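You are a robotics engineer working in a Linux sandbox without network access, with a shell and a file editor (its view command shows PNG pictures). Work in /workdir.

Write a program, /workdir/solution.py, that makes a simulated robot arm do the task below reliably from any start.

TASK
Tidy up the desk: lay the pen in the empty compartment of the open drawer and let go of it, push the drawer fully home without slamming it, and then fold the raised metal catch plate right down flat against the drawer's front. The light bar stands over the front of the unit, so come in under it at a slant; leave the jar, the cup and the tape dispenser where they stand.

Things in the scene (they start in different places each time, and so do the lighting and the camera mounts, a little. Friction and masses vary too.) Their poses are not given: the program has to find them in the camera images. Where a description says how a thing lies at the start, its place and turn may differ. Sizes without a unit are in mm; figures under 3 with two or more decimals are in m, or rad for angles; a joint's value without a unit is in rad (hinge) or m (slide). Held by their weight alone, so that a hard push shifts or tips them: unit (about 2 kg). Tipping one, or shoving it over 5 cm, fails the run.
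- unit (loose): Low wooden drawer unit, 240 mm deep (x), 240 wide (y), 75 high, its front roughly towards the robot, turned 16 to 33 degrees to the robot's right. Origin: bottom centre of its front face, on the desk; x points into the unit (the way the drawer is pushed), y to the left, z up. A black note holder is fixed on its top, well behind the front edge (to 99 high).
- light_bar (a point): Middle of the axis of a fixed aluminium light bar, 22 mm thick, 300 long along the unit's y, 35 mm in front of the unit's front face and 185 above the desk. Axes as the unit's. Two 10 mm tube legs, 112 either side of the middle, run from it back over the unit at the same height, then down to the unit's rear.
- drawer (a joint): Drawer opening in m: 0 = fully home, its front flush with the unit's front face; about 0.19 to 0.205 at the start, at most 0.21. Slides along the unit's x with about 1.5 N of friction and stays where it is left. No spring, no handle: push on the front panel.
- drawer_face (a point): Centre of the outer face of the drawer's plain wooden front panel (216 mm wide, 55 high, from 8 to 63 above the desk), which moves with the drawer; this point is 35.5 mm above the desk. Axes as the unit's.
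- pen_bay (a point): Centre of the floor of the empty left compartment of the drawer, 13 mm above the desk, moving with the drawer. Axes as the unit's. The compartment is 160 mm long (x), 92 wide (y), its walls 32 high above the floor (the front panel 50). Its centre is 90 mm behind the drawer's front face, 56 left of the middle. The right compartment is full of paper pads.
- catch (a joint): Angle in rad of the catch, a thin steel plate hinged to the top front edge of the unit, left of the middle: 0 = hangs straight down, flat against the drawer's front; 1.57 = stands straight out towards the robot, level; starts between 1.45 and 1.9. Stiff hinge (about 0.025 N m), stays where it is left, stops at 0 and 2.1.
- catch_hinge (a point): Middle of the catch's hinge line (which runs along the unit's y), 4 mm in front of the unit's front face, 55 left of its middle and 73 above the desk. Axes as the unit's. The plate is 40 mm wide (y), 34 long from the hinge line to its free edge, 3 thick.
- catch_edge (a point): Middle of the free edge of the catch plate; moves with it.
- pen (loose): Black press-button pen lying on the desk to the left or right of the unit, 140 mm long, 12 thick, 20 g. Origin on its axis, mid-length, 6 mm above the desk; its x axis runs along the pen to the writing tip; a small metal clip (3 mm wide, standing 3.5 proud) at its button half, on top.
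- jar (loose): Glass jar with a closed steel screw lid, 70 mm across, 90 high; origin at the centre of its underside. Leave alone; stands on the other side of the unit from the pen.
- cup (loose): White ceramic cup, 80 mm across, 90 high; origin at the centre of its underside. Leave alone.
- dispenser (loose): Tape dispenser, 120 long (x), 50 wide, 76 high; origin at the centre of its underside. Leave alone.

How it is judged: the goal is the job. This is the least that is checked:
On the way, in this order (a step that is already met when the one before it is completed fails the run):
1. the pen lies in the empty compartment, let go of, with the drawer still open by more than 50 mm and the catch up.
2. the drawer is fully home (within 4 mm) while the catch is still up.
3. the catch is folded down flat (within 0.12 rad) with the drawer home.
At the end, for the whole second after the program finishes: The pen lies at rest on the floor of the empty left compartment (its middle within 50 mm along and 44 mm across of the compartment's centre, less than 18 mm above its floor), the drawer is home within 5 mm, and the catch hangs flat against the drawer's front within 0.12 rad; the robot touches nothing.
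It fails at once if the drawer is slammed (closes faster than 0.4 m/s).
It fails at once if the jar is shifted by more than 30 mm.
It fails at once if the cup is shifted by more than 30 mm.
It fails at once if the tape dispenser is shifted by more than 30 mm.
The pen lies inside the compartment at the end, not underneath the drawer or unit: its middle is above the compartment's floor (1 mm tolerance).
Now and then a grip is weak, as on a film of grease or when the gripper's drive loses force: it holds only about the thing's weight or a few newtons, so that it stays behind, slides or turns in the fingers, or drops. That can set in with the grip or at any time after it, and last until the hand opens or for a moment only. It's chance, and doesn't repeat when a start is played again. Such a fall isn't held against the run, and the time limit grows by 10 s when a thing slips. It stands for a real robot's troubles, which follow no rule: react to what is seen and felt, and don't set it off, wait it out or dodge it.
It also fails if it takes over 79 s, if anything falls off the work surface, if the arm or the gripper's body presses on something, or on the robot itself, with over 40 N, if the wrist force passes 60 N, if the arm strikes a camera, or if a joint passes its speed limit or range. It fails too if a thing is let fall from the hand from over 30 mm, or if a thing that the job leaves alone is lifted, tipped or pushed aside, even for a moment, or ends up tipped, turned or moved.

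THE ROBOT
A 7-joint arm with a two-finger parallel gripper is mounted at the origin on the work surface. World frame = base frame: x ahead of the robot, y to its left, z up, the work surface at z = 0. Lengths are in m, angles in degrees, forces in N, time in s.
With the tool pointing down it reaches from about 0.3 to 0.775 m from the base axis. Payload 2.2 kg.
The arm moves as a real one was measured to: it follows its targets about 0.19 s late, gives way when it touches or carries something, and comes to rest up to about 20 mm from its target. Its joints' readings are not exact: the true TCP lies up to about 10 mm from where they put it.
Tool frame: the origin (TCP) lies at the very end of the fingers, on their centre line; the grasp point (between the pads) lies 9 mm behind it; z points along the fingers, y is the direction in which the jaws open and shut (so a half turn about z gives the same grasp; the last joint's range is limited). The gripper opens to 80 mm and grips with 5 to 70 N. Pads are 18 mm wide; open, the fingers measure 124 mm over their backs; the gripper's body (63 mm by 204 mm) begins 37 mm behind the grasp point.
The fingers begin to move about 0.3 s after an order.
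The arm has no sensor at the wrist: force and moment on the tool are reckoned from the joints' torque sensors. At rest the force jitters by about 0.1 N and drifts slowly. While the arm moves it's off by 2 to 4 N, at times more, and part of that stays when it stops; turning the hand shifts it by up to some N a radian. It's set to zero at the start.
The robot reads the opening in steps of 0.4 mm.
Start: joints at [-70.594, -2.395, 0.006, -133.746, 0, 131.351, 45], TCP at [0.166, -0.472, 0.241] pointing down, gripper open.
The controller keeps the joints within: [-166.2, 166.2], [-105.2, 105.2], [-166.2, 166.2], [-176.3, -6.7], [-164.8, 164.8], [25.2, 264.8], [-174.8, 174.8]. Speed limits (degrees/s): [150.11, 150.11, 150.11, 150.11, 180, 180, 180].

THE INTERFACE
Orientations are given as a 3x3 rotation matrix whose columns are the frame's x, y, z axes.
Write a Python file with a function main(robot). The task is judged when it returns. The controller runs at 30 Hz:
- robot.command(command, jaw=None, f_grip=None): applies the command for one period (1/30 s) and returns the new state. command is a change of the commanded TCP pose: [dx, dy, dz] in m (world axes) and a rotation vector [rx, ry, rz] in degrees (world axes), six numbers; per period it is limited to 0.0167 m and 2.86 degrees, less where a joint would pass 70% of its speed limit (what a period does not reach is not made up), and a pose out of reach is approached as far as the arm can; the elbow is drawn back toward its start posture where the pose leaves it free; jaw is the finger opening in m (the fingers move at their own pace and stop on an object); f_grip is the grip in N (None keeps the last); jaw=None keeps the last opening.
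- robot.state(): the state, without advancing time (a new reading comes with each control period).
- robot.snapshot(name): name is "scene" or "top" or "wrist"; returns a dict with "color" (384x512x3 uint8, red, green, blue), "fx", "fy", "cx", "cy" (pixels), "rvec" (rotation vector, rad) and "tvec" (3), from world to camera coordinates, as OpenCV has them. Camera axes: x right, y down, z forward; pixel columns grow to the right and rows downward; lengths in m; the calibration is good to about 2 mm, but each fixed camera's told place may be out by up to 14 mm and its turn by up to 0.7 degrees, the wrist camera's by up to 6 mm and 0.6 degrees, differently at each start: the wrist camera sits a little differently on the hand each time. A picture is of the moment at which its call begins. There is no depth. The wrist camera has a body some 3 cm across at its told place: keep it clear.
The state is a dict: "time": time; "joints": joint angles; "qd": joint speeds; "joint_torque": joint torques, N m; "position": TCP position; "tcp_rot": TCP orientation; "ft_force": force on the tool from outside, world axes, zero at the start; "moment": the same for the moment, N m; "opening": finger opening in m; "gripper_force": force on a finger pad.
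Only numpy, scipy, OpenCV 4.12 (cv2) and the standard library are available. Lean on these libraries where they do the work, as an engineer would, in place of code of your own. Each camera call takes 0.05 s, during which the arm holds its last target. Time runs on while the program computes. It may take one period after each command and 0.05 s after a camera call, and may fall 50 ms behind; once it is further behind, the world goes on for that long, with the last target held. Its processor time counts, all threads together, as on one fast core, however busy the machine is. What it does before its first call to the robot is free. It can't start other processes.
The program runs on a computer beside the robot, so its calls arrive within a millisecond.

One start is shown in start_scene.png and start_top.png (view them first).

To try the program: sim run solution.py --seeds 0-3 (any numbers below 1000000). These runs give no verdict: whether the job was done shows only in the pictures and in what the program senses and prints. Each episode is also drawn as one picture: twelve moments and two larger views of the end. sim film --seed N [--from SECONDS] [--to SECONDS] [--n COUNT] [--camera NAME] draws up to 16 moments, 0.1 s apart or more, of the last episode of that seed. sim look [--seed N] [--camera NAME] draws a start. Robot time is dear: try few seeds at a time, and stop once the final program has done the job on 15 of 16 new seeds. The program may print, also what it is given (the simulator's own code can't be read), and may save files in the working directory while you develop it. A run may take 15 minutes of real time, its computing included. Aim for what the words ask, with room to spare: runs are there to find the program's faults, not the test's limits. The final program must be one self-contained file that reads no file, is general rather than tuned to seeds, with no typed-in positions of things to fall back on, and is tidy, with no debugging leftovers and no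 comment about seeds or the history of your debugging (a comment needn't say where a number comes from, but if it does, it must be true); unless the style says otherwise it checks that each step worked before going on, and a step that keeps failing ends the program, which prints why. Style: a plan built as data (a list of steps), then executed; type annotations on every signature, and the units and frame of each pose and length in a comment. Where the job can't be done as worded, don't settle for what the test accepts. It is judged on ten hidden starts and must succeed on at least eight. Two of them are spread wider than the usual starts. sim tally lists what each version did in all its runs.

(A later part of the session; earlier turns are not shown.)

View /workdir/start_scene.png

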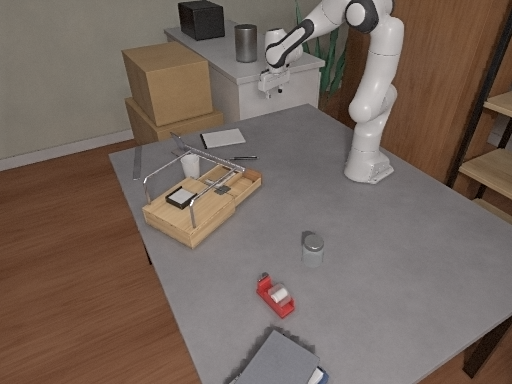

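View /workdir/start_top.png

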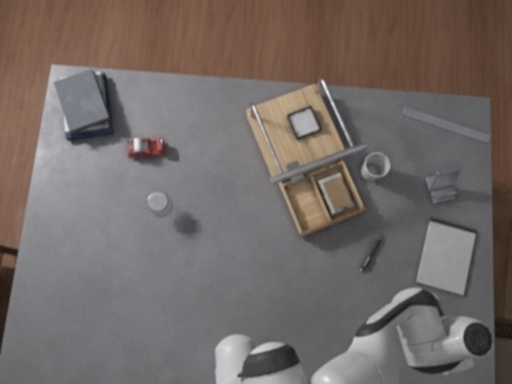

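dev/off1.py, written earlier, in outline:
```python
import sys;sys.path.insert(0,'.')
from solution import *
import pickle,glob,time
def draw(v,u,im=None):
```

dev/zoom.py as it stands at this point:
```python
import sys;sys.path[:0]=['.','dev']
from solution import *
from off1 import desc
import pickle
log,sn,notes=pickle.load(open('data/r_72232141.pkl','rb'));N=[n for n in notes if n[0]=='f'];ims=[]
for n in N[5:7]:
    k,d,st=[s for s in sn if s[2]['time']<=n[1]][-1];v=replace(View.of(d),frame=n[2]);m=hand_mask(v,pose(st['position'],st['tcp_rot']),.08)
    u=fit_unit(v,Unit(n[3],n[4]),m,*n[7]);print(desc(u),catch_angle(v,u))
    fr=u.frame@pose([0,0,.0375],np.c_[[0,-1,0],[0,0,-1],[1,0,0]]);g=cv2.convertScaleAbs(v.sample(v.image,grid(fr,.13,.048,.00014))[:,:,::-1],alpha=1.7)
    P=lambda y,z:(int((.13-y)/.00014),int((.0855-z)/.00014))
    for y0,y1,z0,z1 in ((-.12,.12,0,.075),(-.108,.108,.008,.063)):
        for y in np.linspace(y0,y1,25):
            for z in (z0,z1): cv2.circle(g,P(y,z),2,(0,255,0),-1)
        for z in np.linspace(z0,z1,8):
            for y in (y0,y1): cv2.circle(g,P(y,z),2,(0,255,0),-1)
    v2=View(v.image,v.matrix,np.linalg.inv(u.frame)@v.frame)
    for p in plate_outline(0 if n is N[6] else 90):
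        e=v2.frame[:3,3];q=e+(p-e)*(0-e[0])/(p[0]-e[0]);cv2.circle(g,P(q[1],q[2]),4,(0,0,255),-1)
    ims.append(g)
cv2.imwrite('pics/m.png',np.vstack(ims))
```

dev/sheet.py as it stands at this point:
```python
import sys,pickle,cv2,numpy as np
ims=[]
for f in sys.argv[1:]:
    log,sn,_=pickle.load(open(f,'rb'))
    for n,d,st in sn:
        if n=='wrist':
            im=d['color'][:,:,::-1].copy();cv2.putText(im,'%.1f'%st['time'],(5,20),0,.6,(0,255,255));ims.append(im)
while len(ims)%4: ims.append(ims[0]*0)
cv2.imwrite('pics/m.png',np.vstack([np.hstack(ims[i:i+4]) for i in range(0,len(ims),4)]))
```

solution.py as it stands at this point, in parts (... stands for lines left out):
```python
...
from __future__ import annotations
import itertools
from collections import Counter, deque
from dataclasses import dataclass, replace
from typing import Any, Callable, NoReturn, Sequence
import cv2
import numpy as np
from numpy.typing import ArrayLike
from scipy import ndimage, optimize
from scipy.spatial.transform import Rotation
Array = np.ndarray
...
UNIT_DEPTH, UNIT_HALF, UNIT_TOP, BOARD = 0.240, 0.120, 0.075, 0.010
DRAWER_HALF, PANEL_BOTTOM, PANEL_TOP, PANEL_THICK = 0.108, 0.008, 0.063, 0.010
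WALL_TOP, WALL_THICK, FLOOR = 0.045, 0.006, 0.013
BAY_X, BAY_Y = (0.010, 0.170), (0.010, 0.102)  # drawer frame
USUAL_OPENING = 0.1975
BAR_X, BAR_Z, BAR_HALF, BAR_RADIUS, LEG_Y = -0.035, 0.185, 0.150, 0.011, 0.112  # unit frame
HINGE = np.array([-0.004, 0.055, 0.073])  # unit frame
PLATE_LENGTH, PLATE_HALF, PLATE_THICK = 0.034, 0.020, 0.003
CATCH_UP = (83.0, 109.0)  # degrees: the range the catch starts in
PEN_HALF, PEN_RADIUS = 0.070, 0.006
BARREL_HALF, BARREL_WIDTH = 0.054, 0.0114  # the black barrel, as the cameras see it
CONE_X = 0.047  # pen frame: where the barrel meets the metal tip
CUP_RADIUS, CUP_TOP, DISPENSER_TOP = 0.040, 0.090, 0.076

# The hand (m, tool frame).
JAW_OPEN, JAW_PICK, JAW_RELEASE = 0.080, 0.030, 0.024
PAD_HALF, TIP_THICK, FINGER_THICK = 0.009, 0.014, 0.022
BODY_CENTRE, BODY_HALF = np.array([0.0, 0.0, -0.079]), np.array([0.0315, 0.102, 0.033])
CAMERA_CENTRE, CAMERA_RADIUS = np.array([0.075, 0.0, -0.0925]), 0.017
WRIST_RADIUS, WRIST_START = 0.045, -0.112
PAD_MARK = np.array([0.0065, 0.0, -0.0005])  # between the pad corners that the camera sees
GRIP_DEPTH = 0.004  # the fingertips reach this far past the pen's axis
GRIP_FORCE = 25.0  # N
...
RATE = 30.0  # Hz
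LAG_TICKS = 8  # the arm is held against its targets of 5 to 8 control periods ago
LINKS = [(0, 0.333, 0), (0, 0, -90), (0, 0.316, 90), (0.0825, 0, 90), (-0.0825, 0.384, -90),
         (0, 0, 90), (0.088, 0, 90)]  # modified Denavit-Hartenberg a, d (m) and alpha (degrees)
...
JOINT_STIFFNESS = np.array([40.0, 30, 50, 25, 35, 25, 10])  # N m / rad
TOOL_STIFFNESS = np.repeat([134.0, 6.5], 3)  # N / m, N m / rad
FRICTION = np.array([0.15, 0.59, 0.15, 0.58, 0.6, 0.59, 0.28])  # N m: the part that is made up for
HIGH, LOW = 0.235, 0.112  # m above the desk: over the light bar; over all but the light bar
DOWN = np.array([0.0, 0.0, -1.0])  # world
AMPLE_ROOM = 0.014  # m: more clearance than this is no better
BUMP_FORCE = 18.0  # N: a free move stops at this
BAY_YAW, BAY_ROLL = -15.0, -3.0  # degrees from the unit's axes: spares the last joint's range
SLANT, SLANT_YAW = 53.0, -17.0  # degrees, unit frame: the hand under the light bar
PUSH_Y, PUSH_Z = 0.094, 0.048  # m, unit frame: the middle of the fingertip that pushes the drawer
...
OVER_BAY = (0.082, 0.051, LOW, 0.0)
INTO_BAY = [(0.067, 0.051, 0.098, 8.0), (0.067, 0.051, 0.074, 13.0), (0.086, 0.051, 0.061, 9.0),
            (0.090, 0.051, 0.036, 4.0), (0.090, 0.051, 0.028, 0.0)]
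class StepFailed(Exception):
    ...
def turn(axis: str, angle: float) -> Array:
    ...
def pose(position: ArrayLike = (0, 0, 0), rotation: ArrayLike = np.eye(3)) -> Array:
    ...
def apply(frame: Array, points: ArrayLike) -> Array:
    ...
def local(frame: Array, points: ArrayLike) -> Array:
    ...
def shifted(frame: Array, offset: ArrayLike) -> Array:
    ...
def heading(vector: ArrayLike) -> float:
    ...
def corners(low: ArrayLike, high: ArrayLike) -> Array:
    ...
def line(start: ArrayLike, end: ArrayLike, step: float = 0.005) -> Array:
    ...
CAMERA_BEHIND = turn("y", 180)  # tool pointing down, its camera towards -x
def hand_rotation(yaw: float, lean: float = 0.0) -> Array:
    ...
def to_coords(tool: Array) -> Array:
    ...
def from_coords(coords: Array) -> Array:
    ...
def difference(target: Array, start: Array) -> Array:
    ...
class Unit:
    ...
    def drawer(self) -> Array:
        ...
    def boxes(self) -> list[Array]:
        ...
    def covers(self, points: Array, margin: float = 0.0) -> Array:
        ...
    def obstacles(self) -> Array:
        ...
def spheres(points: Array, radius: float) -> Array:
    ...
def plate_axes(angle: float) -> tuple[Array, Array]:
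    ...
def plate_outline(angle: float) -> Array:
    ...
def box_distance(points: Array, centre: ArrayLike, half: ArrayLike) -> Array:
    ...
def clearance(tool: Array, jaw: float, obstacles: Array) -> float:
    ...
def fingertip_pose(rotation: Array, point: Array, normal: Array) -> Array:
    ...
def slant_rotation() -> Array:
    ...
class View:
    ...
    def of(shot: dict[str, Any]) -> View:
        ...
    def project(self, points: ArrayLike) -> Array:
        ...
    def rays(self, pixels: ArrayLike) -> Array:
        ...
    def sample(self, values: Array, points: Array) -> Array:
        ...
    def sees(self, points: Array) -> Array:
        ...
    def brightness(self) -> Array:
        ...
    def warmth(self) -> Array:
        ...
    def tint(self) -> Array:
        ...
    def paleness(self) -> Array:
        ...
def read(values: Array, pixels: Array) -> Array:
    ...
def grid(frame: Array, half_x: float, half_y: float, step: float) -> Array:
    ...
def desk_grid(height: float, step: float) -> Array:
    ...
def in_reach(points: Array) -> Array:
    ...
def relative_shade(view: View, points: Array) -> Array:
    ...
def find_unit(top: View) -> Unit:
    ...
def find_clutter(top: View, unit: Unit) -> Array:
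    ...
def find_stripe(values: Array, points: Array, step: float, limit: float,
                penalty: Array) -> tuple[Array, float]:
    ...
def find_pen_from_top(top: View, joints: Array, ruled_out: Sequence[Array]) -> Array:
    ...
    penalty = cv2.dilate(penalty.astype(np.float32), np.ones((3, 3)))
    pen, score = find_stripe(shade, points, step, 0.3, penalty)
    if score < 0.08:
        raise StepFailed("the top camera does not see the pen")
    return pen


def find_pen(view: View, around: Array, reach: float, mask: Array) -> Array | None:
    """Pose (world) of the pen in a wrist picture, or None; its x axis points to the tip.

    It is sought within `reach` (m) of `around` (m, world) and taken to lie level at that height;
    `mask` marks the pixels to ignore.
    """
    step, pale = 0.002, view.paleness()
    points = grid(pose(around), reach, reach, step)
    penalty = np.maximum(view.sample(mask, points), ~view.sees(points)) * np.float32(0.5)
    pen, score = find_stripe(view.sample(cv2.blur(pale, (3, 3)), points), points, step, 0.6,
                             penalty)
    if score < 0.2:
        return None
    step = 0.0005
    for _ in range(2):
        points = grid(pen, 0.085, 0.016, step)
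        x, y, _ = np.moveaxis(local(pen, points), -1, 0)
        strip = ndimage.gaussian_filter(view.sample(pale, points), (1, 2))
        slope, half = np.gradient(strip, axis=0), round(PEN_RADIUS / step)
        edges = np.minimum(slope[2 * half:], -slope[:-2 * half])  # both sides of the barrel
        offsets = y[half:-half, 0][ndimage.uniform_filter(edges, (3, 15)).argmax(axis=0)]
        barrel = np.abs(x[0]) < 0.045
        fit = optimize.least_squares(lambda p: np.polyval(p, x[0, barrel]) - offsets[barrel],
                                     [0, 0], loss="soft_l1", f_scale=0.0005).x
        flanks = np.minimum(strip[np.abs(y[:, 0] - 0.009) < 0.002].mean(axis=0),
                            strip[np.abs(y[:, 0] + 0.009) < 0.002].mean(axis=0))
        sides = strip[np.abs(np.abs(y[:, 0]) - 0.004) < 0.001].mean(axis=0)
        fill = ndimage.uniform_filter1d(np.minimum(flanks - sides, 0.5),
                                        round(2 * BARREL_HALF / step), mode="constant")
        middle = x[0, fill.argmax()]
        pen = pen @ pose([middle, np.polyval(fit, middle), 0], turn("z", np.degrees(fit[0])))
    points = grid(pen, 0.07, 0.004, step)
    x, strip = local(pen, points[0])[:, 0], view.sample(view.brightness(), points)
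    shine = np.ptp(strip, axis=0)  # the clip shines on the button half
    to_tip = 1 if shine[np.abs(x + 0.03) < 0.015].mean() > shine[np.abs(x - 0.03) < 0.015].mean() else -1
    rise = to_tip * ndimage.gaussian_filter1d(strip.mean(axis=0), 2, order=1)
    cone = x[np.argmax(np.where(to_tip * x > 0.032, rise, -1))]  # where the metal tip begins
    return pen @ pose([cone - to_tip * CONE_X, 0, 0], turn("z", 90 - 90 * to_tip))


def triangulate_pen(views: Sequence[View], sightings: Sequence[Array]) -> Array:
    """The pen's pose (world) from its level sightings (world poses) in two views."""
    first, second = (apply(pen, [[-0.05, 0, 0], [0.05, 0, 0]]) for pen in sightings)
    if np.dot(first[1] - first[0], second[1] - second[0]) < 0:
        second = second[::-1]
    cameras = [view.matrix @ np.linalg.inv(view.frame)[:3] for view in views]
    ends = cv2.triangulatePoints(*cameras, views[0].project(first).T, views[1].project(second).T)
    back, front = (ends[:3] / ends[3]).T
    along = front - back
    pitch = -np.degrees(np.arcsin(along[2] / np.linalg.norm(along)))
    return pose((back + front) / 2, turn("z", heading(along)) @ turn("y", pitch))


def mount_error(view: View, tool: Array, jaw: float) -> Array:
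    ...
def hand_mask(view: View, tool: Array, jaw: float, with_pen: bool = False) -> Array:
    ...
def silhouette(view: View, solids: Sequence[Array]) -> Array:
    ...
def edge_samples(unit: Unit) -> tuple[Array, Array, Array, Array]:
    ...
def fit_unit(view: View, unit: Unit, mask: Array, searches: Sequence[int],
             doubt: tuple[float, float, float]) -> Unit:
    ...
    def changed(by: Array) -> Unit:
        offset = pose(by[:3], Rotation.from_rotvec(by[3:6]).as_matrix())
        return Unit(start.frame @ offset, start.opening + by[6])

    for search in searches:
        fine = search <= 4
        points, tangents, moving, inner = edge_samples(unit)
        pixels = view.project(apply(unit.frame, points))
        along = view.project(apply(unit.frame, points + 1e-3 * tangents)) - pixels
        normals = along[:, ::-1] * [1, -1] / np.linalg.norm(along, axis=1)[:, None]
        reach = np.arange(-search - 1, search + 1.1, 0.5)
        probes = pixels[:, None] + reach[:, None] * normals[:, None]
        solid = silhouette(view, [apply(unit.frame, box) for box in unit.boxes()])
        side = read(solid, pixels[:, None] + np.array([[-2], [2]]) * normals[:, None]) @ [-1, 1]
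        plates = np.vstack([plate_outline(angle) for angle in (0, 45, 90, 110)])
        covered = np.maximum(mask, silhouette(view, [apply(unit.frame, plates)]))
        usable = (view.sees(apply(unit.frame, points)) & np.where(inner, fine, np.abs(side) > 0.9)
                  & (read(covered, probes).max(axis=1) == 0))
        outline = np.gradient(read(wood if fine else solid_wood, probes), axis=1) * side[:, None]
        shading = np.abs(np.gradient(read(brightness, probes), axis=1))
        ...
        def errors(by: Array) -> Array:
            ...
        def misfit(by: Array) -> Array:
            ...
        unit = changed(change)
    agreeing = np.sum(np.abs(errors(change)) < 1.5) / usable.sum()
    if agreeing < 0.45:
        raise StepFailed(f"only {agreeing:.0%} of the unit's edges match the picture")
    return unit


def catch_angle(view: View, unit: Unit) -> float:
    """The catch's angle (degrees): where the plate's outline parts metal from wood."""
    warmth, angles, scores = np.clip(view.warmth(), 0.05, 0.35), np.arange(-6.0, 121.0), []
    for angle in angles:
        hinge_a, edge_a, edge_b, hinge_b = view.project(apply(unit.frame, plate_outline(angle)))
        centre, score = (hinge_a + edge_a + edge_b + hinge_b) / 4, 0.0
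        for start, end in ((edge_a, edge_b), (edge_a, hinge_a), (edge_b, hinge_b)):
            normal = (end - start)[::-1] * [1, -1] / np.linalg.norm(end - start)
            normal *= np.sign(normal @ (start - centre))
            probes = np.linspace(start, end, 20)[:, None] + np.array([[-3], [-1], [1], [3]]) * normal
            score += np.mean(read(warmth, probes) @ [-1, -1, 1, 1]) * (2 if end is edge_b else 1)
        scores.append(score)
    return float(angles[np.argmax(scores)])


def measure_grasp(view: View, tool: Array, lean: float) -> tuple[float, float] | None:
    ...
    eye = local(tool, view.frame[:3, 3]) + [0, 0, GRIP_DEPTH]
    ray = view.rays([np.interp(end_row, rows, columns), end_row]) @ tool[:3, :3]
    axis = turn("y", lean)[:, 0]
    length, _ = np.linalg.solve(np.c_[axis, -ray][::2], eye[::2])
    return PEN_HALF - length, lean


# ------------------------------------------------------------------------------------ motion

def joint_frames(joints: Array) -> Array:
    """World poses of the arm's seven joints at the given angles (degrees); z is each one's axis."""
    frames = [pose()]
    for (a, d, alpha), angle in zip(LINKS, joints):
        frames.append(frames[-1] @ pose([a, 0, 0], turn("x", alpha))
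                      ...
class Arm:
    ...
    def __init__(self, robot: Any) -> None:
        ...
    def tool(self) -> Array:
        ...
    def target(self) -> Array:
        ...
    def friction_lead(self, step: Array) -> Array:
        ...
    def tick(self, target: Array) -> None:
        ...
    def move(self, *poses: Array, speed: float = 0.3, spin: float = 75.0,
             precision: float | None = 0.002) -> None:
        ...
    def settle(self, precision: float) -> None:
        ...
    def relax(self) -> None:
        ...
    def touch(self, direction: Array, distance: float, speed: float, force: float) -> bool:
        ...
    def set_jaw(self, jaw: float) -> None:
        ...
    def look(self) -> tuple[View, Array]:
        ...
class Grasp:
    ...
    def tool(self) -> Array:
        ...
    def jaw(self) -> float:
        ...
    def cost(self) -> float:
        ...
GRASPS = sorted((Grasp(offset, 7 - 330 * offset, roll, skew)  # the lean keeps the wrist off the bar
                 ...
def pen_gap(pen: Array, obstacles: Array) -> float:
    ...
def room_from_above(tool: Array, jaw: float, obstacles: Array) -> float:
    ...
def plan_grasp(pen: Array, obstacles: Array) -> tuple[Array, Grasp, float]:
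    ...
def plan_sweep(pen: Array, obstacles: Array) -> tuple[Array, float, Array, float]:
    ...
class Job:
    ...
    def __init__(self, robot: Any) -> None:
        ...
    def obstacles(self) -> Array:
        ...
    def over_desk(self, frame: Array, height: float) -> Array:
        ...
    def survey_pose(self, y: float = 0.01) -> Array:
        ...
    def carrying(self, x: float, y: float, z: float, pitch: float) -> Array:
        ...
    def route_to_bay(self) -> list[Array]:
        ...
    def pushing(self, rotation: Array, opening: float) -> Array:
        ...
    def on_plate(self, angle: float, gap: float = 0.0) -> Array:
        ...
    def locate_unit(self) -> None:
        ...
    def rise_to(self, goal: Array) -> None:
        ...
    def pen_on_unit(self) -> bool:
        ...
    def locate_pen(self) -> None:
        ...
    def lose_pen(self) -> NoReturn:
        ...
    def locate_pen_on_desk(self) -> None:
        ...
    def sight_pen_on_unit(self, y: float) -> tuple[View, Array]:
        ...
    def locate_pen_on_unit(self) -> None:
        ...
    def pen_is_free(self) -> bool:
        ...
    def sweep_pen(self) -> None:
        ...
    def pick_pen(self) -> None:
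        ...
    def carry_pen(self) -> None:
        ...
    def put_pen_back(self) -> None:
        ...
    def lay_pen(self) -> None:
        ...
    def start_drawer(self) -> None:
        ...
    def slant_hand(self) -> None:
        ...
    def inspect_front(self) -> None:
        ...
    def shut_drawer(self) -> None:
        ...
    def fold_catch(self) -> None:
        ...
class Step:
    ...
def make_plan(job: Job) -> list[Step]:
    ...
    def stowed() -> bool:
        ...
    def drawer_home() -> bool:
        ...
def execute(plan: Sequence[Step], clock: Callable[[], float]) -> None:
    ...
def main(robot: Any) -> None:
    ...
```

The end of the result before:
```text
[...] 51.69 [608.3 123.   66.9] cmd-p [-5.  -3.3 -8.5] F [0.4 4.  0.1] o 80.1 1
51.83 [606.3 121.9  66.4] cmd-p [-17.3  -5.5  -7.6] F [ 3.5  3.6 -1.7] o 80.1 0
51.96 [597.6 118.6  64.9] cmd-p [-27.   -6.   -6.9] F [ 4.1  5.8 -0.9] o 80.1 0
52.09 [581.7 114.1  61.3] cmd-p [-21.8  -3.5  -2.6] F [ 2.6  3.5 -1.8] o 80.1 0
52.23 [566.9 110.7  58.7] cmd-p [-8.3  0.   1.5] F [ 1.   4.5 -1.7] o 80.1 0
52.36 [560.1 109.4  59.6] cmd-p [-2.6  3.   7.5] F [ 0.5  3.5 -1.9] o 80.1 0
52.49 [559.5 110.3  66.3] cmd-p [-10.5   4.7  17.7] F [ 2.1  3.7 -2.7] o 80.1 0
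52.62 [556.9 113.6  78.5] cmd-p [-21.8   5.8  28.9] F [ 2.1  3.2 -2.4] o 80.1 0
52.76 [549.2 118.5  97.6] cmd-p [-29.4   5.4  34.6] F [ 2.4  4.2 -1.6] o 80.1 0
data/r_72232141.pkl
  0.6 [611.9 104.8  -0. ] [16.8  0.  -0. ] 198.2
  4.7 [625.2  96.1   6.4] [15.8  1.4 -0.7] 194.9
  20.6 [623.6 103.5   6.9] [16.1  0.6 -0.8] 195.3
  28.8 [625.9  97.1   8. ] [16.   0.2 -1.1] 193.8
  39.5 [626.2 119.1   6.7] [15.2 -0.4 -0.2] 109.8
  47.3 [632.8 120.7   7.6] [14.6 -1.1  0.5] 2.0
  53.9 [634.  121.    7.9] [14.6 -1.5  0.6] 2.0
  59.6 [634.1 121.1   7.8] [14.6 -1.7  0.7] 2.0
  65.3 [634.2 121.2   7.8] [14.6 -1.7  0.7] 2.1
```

```bash
cd /workdir && python3 - <<'E'
import pickle,numpy as np
log,_,_=pickle.load(open('data/r_72232141.pkl','rb'))
d=np.array([np.cos(.265),np.sin(.265),0])
for a,b in((41.4,42.1),(43.0,45.1),(50.4,51.8)):
    S=[s for _,_,s in log if a<s['time']<b]
    print(' '.join('%.2f'%s['gripper_force'] for s in S));print(' '.join('%.1f'%(-d@s['ft_force']) for s in S));print()
E
```

```text
0.00 0.00 0.00 0.00 0.00 0.00 0.00 0.00 0.00 0.00 1.69 0.74 0.82 0.83 0.84 0.86 0.87 0.87 0.88 0.88 0.88
-2.2 -1.8 -2.2 -3.4 -2.9 -2.4 -3.0 -2.3 -1.7 -2.2 -0.1 -1.8 -2.2 -2.0 -0.7 -0.1 0.5 0.2 0.7 0.6 0.9

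0.79 0.77 0.75 0.73 0.72 0.72 0.73 0.74 0.74 0.75 0.76 0.76 0.76 0.77 0.77 0.78 0.77 0.77 0.77 0.77 0.77 0.77 0.77 0.77 0.77 0.77 0.77 0.77 0.77 0.77 0.77 0.77 0.77 0.77 2.18 1.86 1.90 1.96 1.97 1.98 1.98 1.98 1.97 1.95 1.93 1.91 1.90 1.88 1.85 1.82 1.81 1.80 1.81 1.86 1.89 1.87 1.86 1.86 1.87 1.87 1.86 1.57 0.80
-1.8 -2.3 -1.8 -2.5 -1.5 -1.5 -1.4 -0.7 -0.9 -0.7 -0.5 -0.6 -0.6 -0.2 -0.6 -0.8 -1.1 -1.4 -0.9 -0.8 -0.5 -0.6 -0.7 -0.3 -1.2 -1.1 -1.3 -1.5 -1.7 -1.9 -2.1 -1.7 -2.1 -2.0 0.7 0.1 0.6 0.5 0.8 1.1 1.3 1.1 1.2 1.2 1.2 1.1 1.1 1.1 0.8 0.6 0.3 0.6 0.9 0.7 0.6 1.1 1.2 1.3 1.4 1.5 1.4 0.6 -1.2

0.50 0.51 0.53 0.59 0.75 0.83 0.86 0.88 0.87 0.87 0.85 0.82 0.80 0.77 0.74 0.72 0.71 0.71 0.72 0.74 0.77 0.77 0.77 0.78 0.78 0.79 1.52 2.19 2.09 2.15 2.17 2.38 2.19 2.27 2.28 1.95 1.56 1.42 1.40 0.88 0.04 0.00
-2.6 -3.1 -3.0 -2.3 -2.4 -2.4 -2.6 -2.5 -2.1 -1.4 -1.4 -1.8 -1.9 -2.6 -2.6 -2.2 -2.5 -2.6 -2.7 -2.9 -3.0 -3.0 -2.9 -3.2 -3.3 -3.1 -1.7 0.2 0.2 0.2 0.4 0.8 0.5 1.0 1.1 -0.7 -0.7 -1.2 -1.4 -2.7 -4.4 -4.4
```

```bash
cd /workdir && cp solution.py dev/solution_v1.py && python3 - <<'E'
s=open('solution.py').read()
def rep(a,b,n=1):
    global s
    assert s.count(a)==n,(s.count(a),a)
    s=s.replace(a,b)
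def between(a,b,new):
    global s
    i=s.index(a);j=s.index(b,i);s=s[:i]+new+s[j:]

between('def catch_angle(','# ------------------------------------------------------------------------------------ motion','''def measure_opening(view: View, unit: Unit) -> Unit:
    """Slide the case along the wide-open drawer to where its lit top begins in the picture."""
    points = grid(unit.drawer @ pose([USUAL_OPENING, -0.025, UNIT_TOP]), 0.02, 0.045, 0.0005)
    profile = np.median(np.exp(view.sample(view.brightness(), points)), axis=0)
    edge = points[0, ndimage.gaussian_filter1d(profile, 2, order=1).argmax()]
    opening = float(local(unit.drawer, edge)[0])
    return Unit(unit.drawer @ pose([opening, 0, 0]), opening)


def catch_angle(view: View, unit: Unit) -> float:
    """The catch's angle (degrees): where the plate's outline parts metal from wood."""
    warmth, angles, scores = np.clip(view.warmth(), 0.05, 0.35), np.arange(-9.0, 121.0), []
    for angle in angles:
        along, out = plate_axes(angle)
        faces = [view.project(apply(unit.frame, plate_outline(angle) + side * out * PLATE_THICK / 2))
                 for side in (-1, 1)]
        outline = min(faces, key=lambda face: face[1, 1])  # the one that reaches nearer the desk
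        hinge_a, edge_a, edge_b, hinge_b = outline
        score = 0.0
        for start, end, weight in ((edge_a, edge_b, 2), (edge_a, hinge_a, 1), (edge_b, hinge_b, 1)):
            normal = (end - start)[::-1] * [1, -1] / np.linalg.norm(end - start)
            normal *= np.sign(normal @ (start - outline.mean(axis=0)))
            probes = np.linspace(start, end, 20)[:, None] + np.outer([-3, -1, 1, 3], normal)
            score += weight * np.mean(read(warmth, probes) @ [-1, -1, 1, 1])
        scores.append(score)
    return float(angles[np.argmax(scores)])


def measure_grasp(view: View, tool: Array, lean: float) -> tuple[float, float]:
    """How the pen is held, seen against wood, if the hand leans on it by `lean` (degrees).

    Returns its offset (m) as in `Grasp`, and how far (m) the barrel is from where that lean puts
    it, by its width in the picture; 0 if too little of the barrel shows.
    """
    axis, grip = turn("y", lean)[:, 0], np.array([0, 0, -GRIP_DEPTH])
    rows = np.arange(int(view.project(apply(tool, PAD_MARK))[1]) - 12)
    ends = view.project(apply(tool, [grip, grip + PEN_HALF * axis]))
    columns, offsets = np.polyval(np.polyfit(ends[:, 1], ends[:, 0], 1), rows), np.arange(-48, 49)
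    pixels = np.dstack(np.broadcast_arrays(columns[:, None] + offsets, rows[:, None]))
    core = ndimage.uniform_filter1d(read(view.warmth(), pixels), 4)[:, np.abs(offsets) < 16]
    wood = np.flatnonzero(ndimage.median_filter(core.min(axis=1), 5) > 0.2)
    if not wood.size or wood[-1] > len(rows) - 40:
        raise StepFailed("the pen's end is not in sight")
    eye, rays = local(tool, view.frame[:3, 3]), view.rays(np.c_[columns, rows]) @ tool[:3, :3]
    lengths, depths = np.array([np.linalg.solve(np.c_[axis, -ray][::2], (eye - grip)[::2])
                                for ray in rays[wood[-1]:]]).T
    slope = ndimage.gaussian_filter(read(view.tint(), pixels[wood[-1]:]), (2, 1), order=(0, 1))
    left, right = offsets[slope.argmin(axis=1)], offsets[slope.argmax(axis=1)]
    from_end = lengths[0] - lengths
    middle = np.median((left + right)[(from_end > 0.003) & (from_end < 0.008)]) / 2
    barrel = (from_end > PEN_HALF - CONE_X + 0.002) & (from_end < 0.04)
    if barrel.sum() < 15:
        return PEN_HALF - lengths[0], 0.0
    half = min(np.median(middle - left[barrel]), np.median(right[barrel] - middle))  # no clip
    seen_depth = view.matrix[0, 0] * BARREL_WIDTH / max(2 * half, 1)
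    return PEN_HALF - lengths[0], float(seen_depth - depths[barrel].mean())


''')
open('solution.py','w').write(s)
E
cat > dev/chk.py <<'E'
import sys;sys.path[:0]=['.','dev']
from solution import *
from off1 import desc
import pickle
for f in sys.argv[1:]:
    log,sn,notes=pickle.load(open(f,'rb'));print(f)
    for n in [n for n in notes if n[0]=='f']:
        k,d,st=[s for s in sn if s[2]['time']<=n[1]][-1]
        if k!='wrist':continue
        v=replace(View.of(d),frame=n[2]);T=pose(st['position'],st['tcp_rot']);held=st['opening']<.016;m=hand_mask(v,T,st['opening'],held)
        u=fit_unit(v,Unit(n[3],n[4]),m,*n[7]);msg=''
        if held: msg=np.array(measure_grasp(v,T,5.7))*1e3
        elif u.opening>.17:
            u1=measure_opening(v,u);u2=fit_unit(v,u1,m,(4,3),(.003,.003,.001));msg=(round(u1.opening*1e3,1),*desc(u2))
        else: msg=catch_angle(v,u)
        print('  %.1f'%n[1],*desc(u),'|',msg)
E
python3 dev/chk.py data/r_*.pkl
```

```text
data/r_72156756.pkl
  4.5 [669.9 -43.3   7.7] [19.1 -0.3 -1.2] 197.7 | (191.5, array([663.7, -45.5,   7.6]), array([19. , -0.3, -1.4]), np.float64(191.1))
  16.4 [665.8 -35.4   7.9] [19.5  0.2 -1.1] 197.1 | [11.4 -2.6]
data/r_72232141.pkl
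  4.7 [625.6  96.8   6.5] [15.9  0.7 -0.8] 194.3 | (201.0, array([632.2,  98.6,   6.7]), array([15.9,  0.7, -0.8]), np.float64(201.1))
  20.6 [623.9 104.4   7.1] [16.3  0.6 -0.8] 195.3 | [20.6  3. ]
  28.8 [626.6  97.7   7.5] [16.  -0.  -1.2] 194.1 | (200.0, array([632.2,  99.2,   7.8]), array([15.9, -0.3, -1.4]), np.float64(199.7))
  39.5 [626.6 119.4   6.7] [16.  -1.   0.5] 107.8 | 96.0
  47.3 [632.2 120.7   7.9] [15.  -0.8  0.9] 2.0 | 91.0
  53.9 [633.3 121.    8.2] [15.  -1.2  1. ] 2.0 | 12.0
  59.6 [633.5 121.2   8.1] [15.  -1.5  1. ] 2.0 | 11.0
  65.3 [633.6 121.2   8. ] [15.  -1.6  1. ] 2.0 | 11.0
```

```bash
cd /workdir && cat > dev/pens.py <<'E'
import sys;sys.path[:0]=['.','dev']
from solution import *
from off1 import desc
import pickle
ims=[]
for f in sys.argv[1:]:
    log,sn,notes=pickle.load(open(f,'rb'));print(f)
    W=[(View.of(d),pose(s['position'],s['tcp_rot']),s['opening'],s['time']) for n,d,s in sn if n=='wrist'];m=mount_error(*W[0][:3]);print(m*1e3)
    F=[n for n in notes if n[0]=='f'];z=F[1][5][2,3]
    g=[s for _,_,s in log if s['opening']<.013][0];G=pose(g['position'],g['tcp_rot']);print('grip at',G[:3,3]*1e3)
    for v,T,j,t in W[2:]:
        if j<.016 or T[2,2]>-.9: continue
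        v=replace(v,frame=shifted(v.frame,T[:3,:3]@m));laid=t>g['time']
        U=[Unit(n[5],n[6]) for n in F if n[1]<t+.5][-1]
        c=apply(U.drawer,[.09,.05,.019]) if laid else np.r_[G[:2,3],z+.006]
        p=find_pen(v,c,.1,hand_mask(v,T,j))
        if p is None: continue
        print(round(t,1),local(U.drawer if laid else G,p[:3,3])*1e3)
        im=cv2.convertScaleAbs(v.sample(v.image,grid(p,.09,.016,.000125))[:,:,::-1],alpha=1.5)
        for x in(-70,-60,47,70): cv2.line(im,(720+x*8,0),(720+x*8,70),(0,255,0))
        e=local(p,v.frame[:3,3]);cv2.putText(im,'%.1f eye %.0f %.0f %.0f'%(t,*e*1e3),(600,30),0,.7,(0,255,255));ims.append(im)
cv2.imwrite('pics/m.png',np.vstack(ims))
E
python3 dev/pens.py data/r_*.pkl
```

View /workdir/pics/m.png

```text
data/r_72156756.pkl
[-2.8 -2.8 -3.2]
grip at [511.8 148.1   6.3]
6.8 [13.9  1.1 -9.6]
8.6 [-3.9 -0.7 -7.8]
data/r_72232141.pkl
[ 0.2 -1.4 -5. ]
grip at [435.3 214.9   8.5]
8.3 [-16.4 -13.1  -1.5]
13.1 [-10.8  -3.   -3.1]
28.8 [81.6 51.5 19. ]
```

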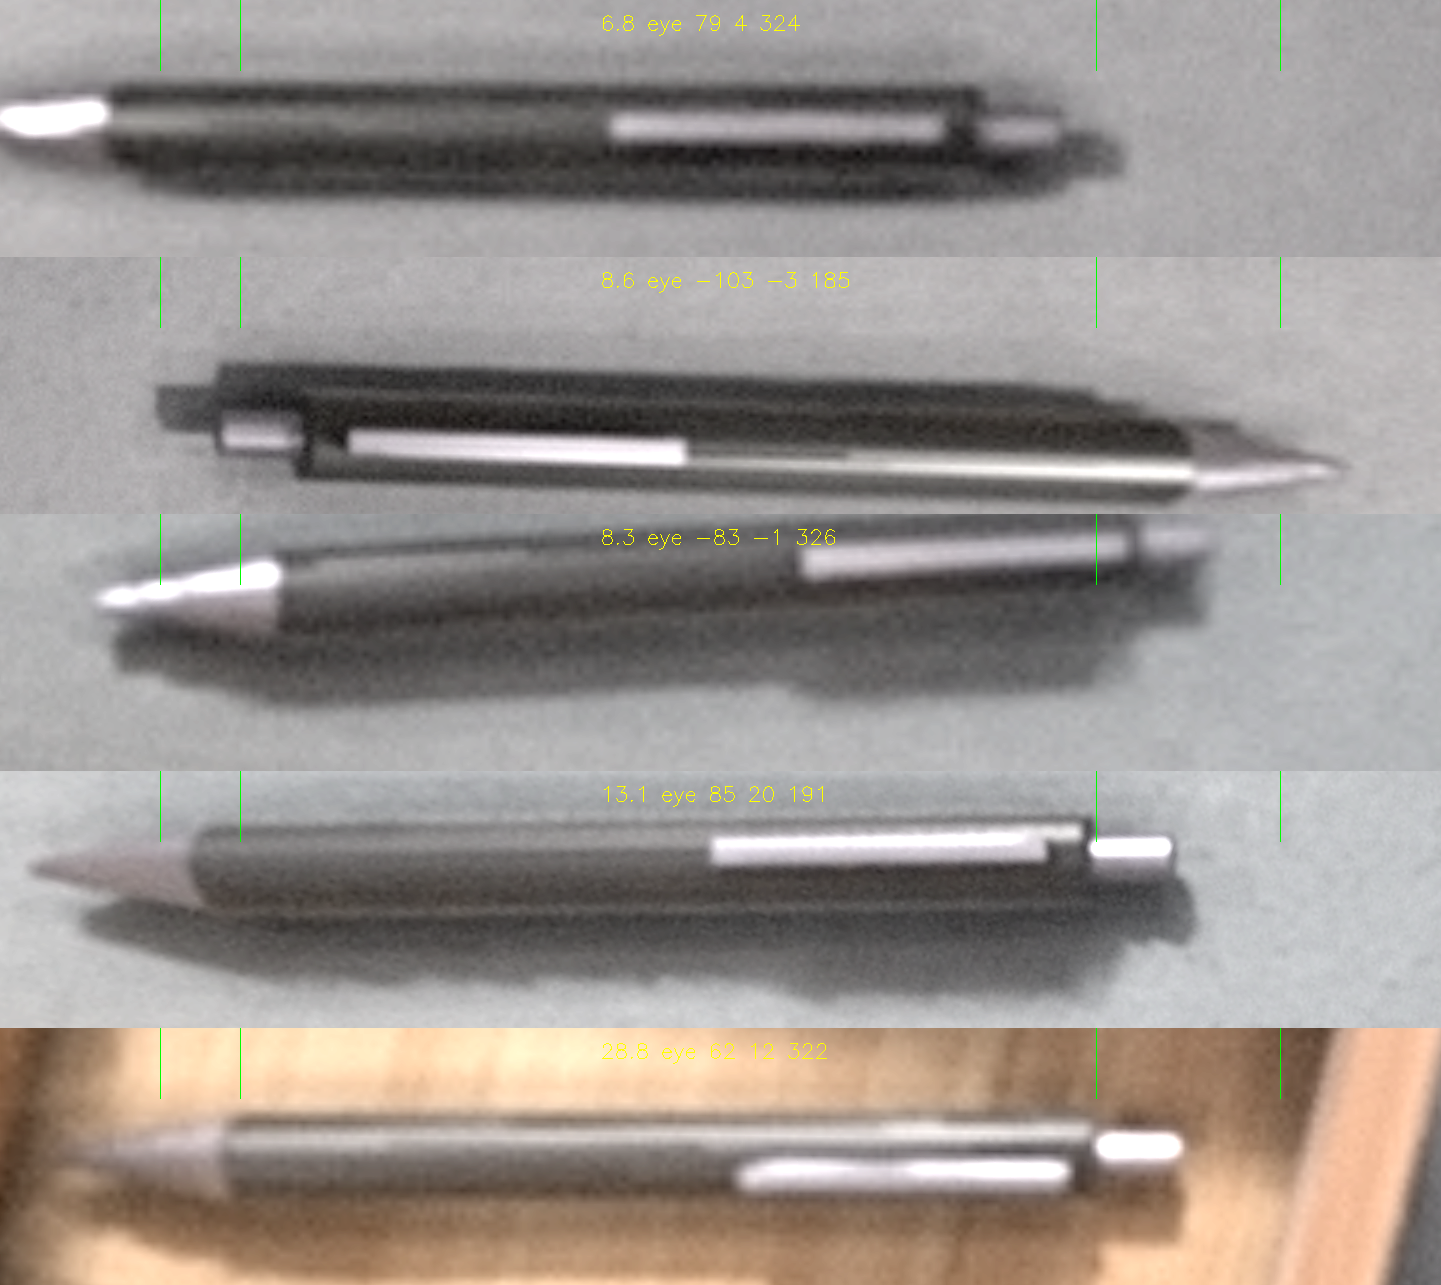

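```bash
cd /workdir && python3 - <<'E'
s=open('solution.py').read()
def rep(a,b,n=1):
    global s
    assert s.count(a)==n,(s.count(a),a)
    s=s.replace(a,b)
def between(a,b,new):
    global s
    i=s.index(a);j=s.index(b,i);s=s[:i]+new+s[j:]
rep('''BARREL_HALF, BARREL_WIDTH = 0.054, 0.0114  # the black barrel, as the cameras see it
CONE_X = 0.047  # pen frame: where the barrel meets the metal tip
''','''BARREL_HALF, BARREL_WIDTH = 0.054, 0.0114  # the black barrel, as the cameras see it
BUTTON_X, CLIP_X, CONE_X = -0.060, (-0.056, -0.015), 0.048  # pen frame: where its metal parts end
''')
between('def find_pen(view','def triangulate_pen','''def pen_edges() -> tuple[Array, Array]:
    """Points (m, pen frame) on the pen's edges, and weighted directions to their paler side."""
    radius, clip_top = BARREL_WIDTH / 2, PEN_RADIUS + 0.003
    arc = np.array([turn("x", angle)[:, 2] for angle in range(-60, 61, 5)]) * radius
    edges = [(arc + [CONE_X, 0, 0], (1, 0)), (arc + [BUTTON_X, 0, 0], (-1, 0))]
    for side, clip_end in zip((1, -1), CLIP_X):
        edges += [(line((BUTTON_X, side * radius, 0), (CONE_X, side * radius, 0), 0.001), (0, side)),
                  (line((clip_end, -0.002, clip_top), (clip_end, 0.002, clip_top), 0.0005),
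                   (0.4 * side, 0)),
                  (line((CLIP_X[0], side * 0.0015, clip_top), (CLIP_X[1], side * 0.0015, clip_top),
                        0.001), (0, -0.3 * side))]
    return (np.vstack([points for points, _ in edges]),
            np.vstack([np.tile(paler, (len(points), 1)) / len(points) for points, paler in edges]))


def find_pen(view: View, around: Array, reach: float, mask: Array) -> Array | None:
    """Pose (world) of the pen in a wrist picture, or None; its x axis points to the tip.

    It is sought within `reach` (m) of `around` (m, world) and taken to lie level at that height;
    `mask` marks the pixels to ignore. A dark stripe gives the rough place, shadow and all; the
    edges of the barrel and of the metal parts give the exact one.
    """
    step, pale = 0.002, view.paleness()
    points = grid(pose(around), reach, reach, step)
    penalty = np.maximum(view.sample(mask, points), ~view.sees(points)) * np.float32(0.5)
    rough, score = find_stripe(view.sample(cv2.blur(pale, (3, 3)), points), points, step, 0.6,
                               penalty)
    if score < 0.2:
        return None
    step, half = 0.0005, np.array([170, 40])  # the pattern's half size in steps
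    points = grid(rough, 0.11, 0.032, step)
    strip = view.sample(pale, points)
    slope = np.dstack([ndimage.gaussian_filter(strip, 1.3, order) for order in ((0, 1), (1, 0))])
    slope /= np.linalg.norm(slope, axis=2, keepdims=True) + 0.05
    eye, (marks, paler), matches = local(rough, view.frame[:3, 3]), pen_edges(), []
    for yaw in np.add.outer([0, 180], np.arange(-7, 8)).ravel():
        rotation = turn("z", yaw)
        rays = marks @ rotation.T - eye
        cells = np.round((eye - rays * eye[2] / rays[:, 2:])[:, :2] / step + half).astype(int)
        pattern = np.zeros((*(2 * half[::-1] + 1), 2), np.float32)
        np.add.at(pattern, tuple(np.clip(cells, 0, 2 * half).T[::-1]), paler @ rotation[:2, :2].T)
        _, peak, _, corner = cv2.minMaxLoc(cv2.matchTemplate(slope, pattern, cv2.TM_CCORR))
        matches.append((peak, pose(points[tuple(half + corner)[::-1]], rough[:3, :3] @ rotation)))
    score, pen = max(matches, key=lambda match: match[0])
    print("   pen score %.2f other way %.2f" % (score, min(max(m[0] for m in matches[:15]), max(m[0] for m in matches[15:]))))
    return pen


''')
open('solution.py','w').write(s)
E
sed -i 's/p=find_pen(v,c,.1,hand_mask(v,T,j))/import time;t0=time.process_time();p=find_pen(v,c,.1,hand_mask(v,T,j));print(round(time.process_time()-t0,2),end=" ")/; s/(-70,-60,47,70)/(-70,-60,-56,-15,48,70)/' dev/pens.py; python3 dev/pens.py data/r_*.pkl
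```

View /workdir/pics/m.png

```text
data/r_72156756.pkl
[-2.8 -2.8 -3.2]
grip at [511.8 148.1   6.3]
   pen score 3.04 other way 2.54
0.27 6.8 [-12.5   2.1  -7. ]
   pen score 2.75 other way 2.50
0.27 8.6 [-10.5   7.9  -7.2]
data/r_72232141.pkl
[ 0.2 -1.4 -5. ]
grip at [435.3 214.9   8.5]
   pen score 2.74 other way 2.11
0.3 8.3 [-26.4  -5.5  -2.2]
   pen score 2.26 other way 1.72
0.26 13.1 [-24.7  -0.9  -2.9]
   pen score 2.33 other way 2.15
0.27 28.8 [91.6 44.8 18.9]
```

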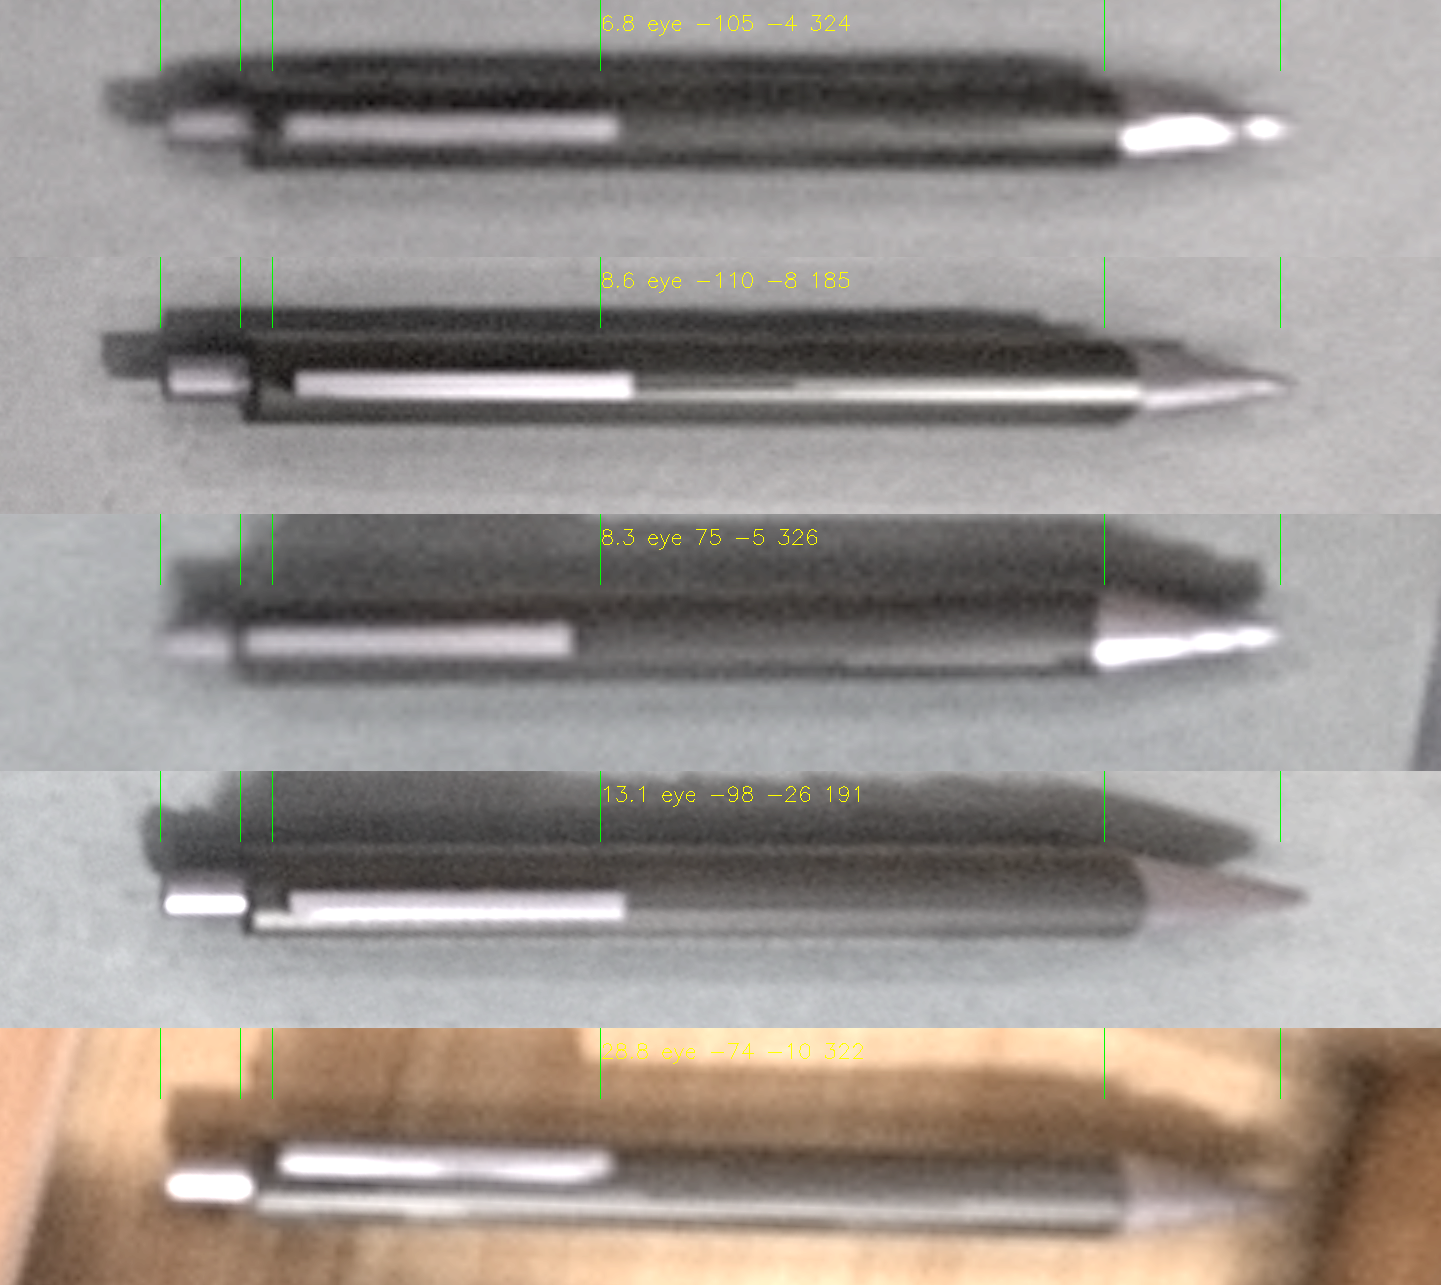

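```bash
cd /workdir && python3 - <<'E'
s=open('solution.py').read()
def rep(a,b,n=1):
    global s
    assert s.count(a)==n,(s.count(a),a)
    s=s.replace(a,b)
def between(a,b,new):
    global s
    i=s.index(a);j=s.index(b,i);s=s[:i]+new+s[j:]
between('def catch_angle(','def measure_grasp','''def catch_angle(view: View, unit: Unit) -> float:
    """The catch's angle (degrees): where the plate's outline parts metal from wood."""
    warmth, angles, scores = np.clip(view.warmth(), 0.05, 0.35), np.arange(-9.0, 121.0), []
    sight = HINGE - local(unit.frame, view.frame[:3, 3])
    below = np.cross([0, 1, 0], sight) / np.linalg.norm(sight)  # across the line of sight
    for angle in angles:
        outline = plate_outline(angle) + np.outer([0, 1, 1, 0], below) * PLATE_BEAD
        hinge_a, edge_a, edge_b, hinge_b = outline = view.project(apply(unit.frame, outline))
        score = 0.0
        for start, end, weight in ((edge_a, edge_b, 2), (edge_a, hinge_a, 1), (edge_b, hinge_b, 1)):
            normal = (end - start)[::-1] * [1, -1] / np.linalg.norm(end - start)
            normal *= np.sign(normal @ (start - outline.mean(axis=0)))
            probes = np.linspace(start, end, 20)[:, None] + np.outer([-3, -1, 1, 3], normal)
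            score += weight * np.mean(read(warmth, probes) @ [-1, -1, 1, 1])
        scores.append(score)
    return float(angles[np.argmax(scores)])


''')
rep("PLATE_LENGTH, PLATE_HALF, PLATE_THICK = 0.034, 0.020, 0.003\n","PLATE_LENGTH, PLATE_HALF, PLATE_THICK = 0.034, 0.020, 0.003\nPLATE_BEAD = 0.0025  # how far the plate's rounded free edge shows beyond its line\n")
open('solution.py','w').write(s)
E
python3 dev/chk.py data/r_72232141.pkl | tail -5
sed -i 's/shading = np.abs(np.gradient(read(brightness, probes), axis=1))/shading = np.exp(read(brightness, probes))\n        shading = np.abs(np.gradient(shading, axis=1)) \/ shading.mean(axis=1, keepdims=True)/' solution.py;  python3 dev/chk.py data/r_*.pkl; python3 dev/zoom.py
```

View /workdir/pics/m.png

```text
  39.5 [626.6 119.4   6.7] [16.  -1.   0.5] 107.8 | 98.0
  47.3 [632.2 120.7   7.9] [15.  -0.8  0.9] 2.0 | 92.0
  53.9 [633.3 121.    8.2] [15.  -1.2  1. ] 2.0 | 1.0
  59.6 [633.5 121.2   8.1] [15.  -1.5  1. ] 2.0 | 1.0
  65.3 [633.6 121.2   8. ] [15.  -1.6  1. ] 2.0 | 1.0
data/r_72156756.pkl
  4.5 [670.3 -43.2   7.7] [19.  -0.2 -1.1] 198.1 | (191.5, array([664. , -45.4,   7.7]), array([19. , -0.3, -1.2]), np.float64(191.4))
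  16.4 [665.8 -35.4   7.8] [19.5  0.2 -1.1] 197.0 | [11.4 -2.3]
data/r_72232141.pkl
  4.7 [625.7  96.9   6.5] [15.9  0.7 -0.7] 194.4 | (201.0, array([632.2,  98.7,   6.9]), array([15.9,  0.8, -0.7]), np.float64(201.1))
  20.6 [623.9 104.4   7.1] [16.3  0.6 -0.8] 195.3 | [20.6  3.2]
  28.8 [627.1  97.8   7.8] [15.9 -0.1 -0.9] 194.6 | (199.5, array([632.2,  99.3,   7.9]), array([16. , -0.3, -1.3]), np.float64(199.6))
  39.5 [626.8 119.5   6.8] [16.  -1.   0.5] 108.0 | 97.0
  47.3 [632.2 120.7   7.9] [15.  -0.9  0.9] 2.2 | 92.0
  53.9 [633.3 120.9   8.2] [15.  -1.3  1. ] 2.2 | 1.0
  59.6 [633.4 121.    8.1] [15.1 -1.5  1.1] 2.2 | 1.0
  65.3 [633.5 121.2   8.1] [15.  -1.6  1. ] 2.3 | 1.0
(array([632.2, 120.7,   7.9]), array([15. , -0.9,  0.9]), np.float64(2.2)) 92.0
(array([633.3, 120.9,   8.2]), array([15. , -1.3,  1. ]), np.float64(2.2)) 1.0
```

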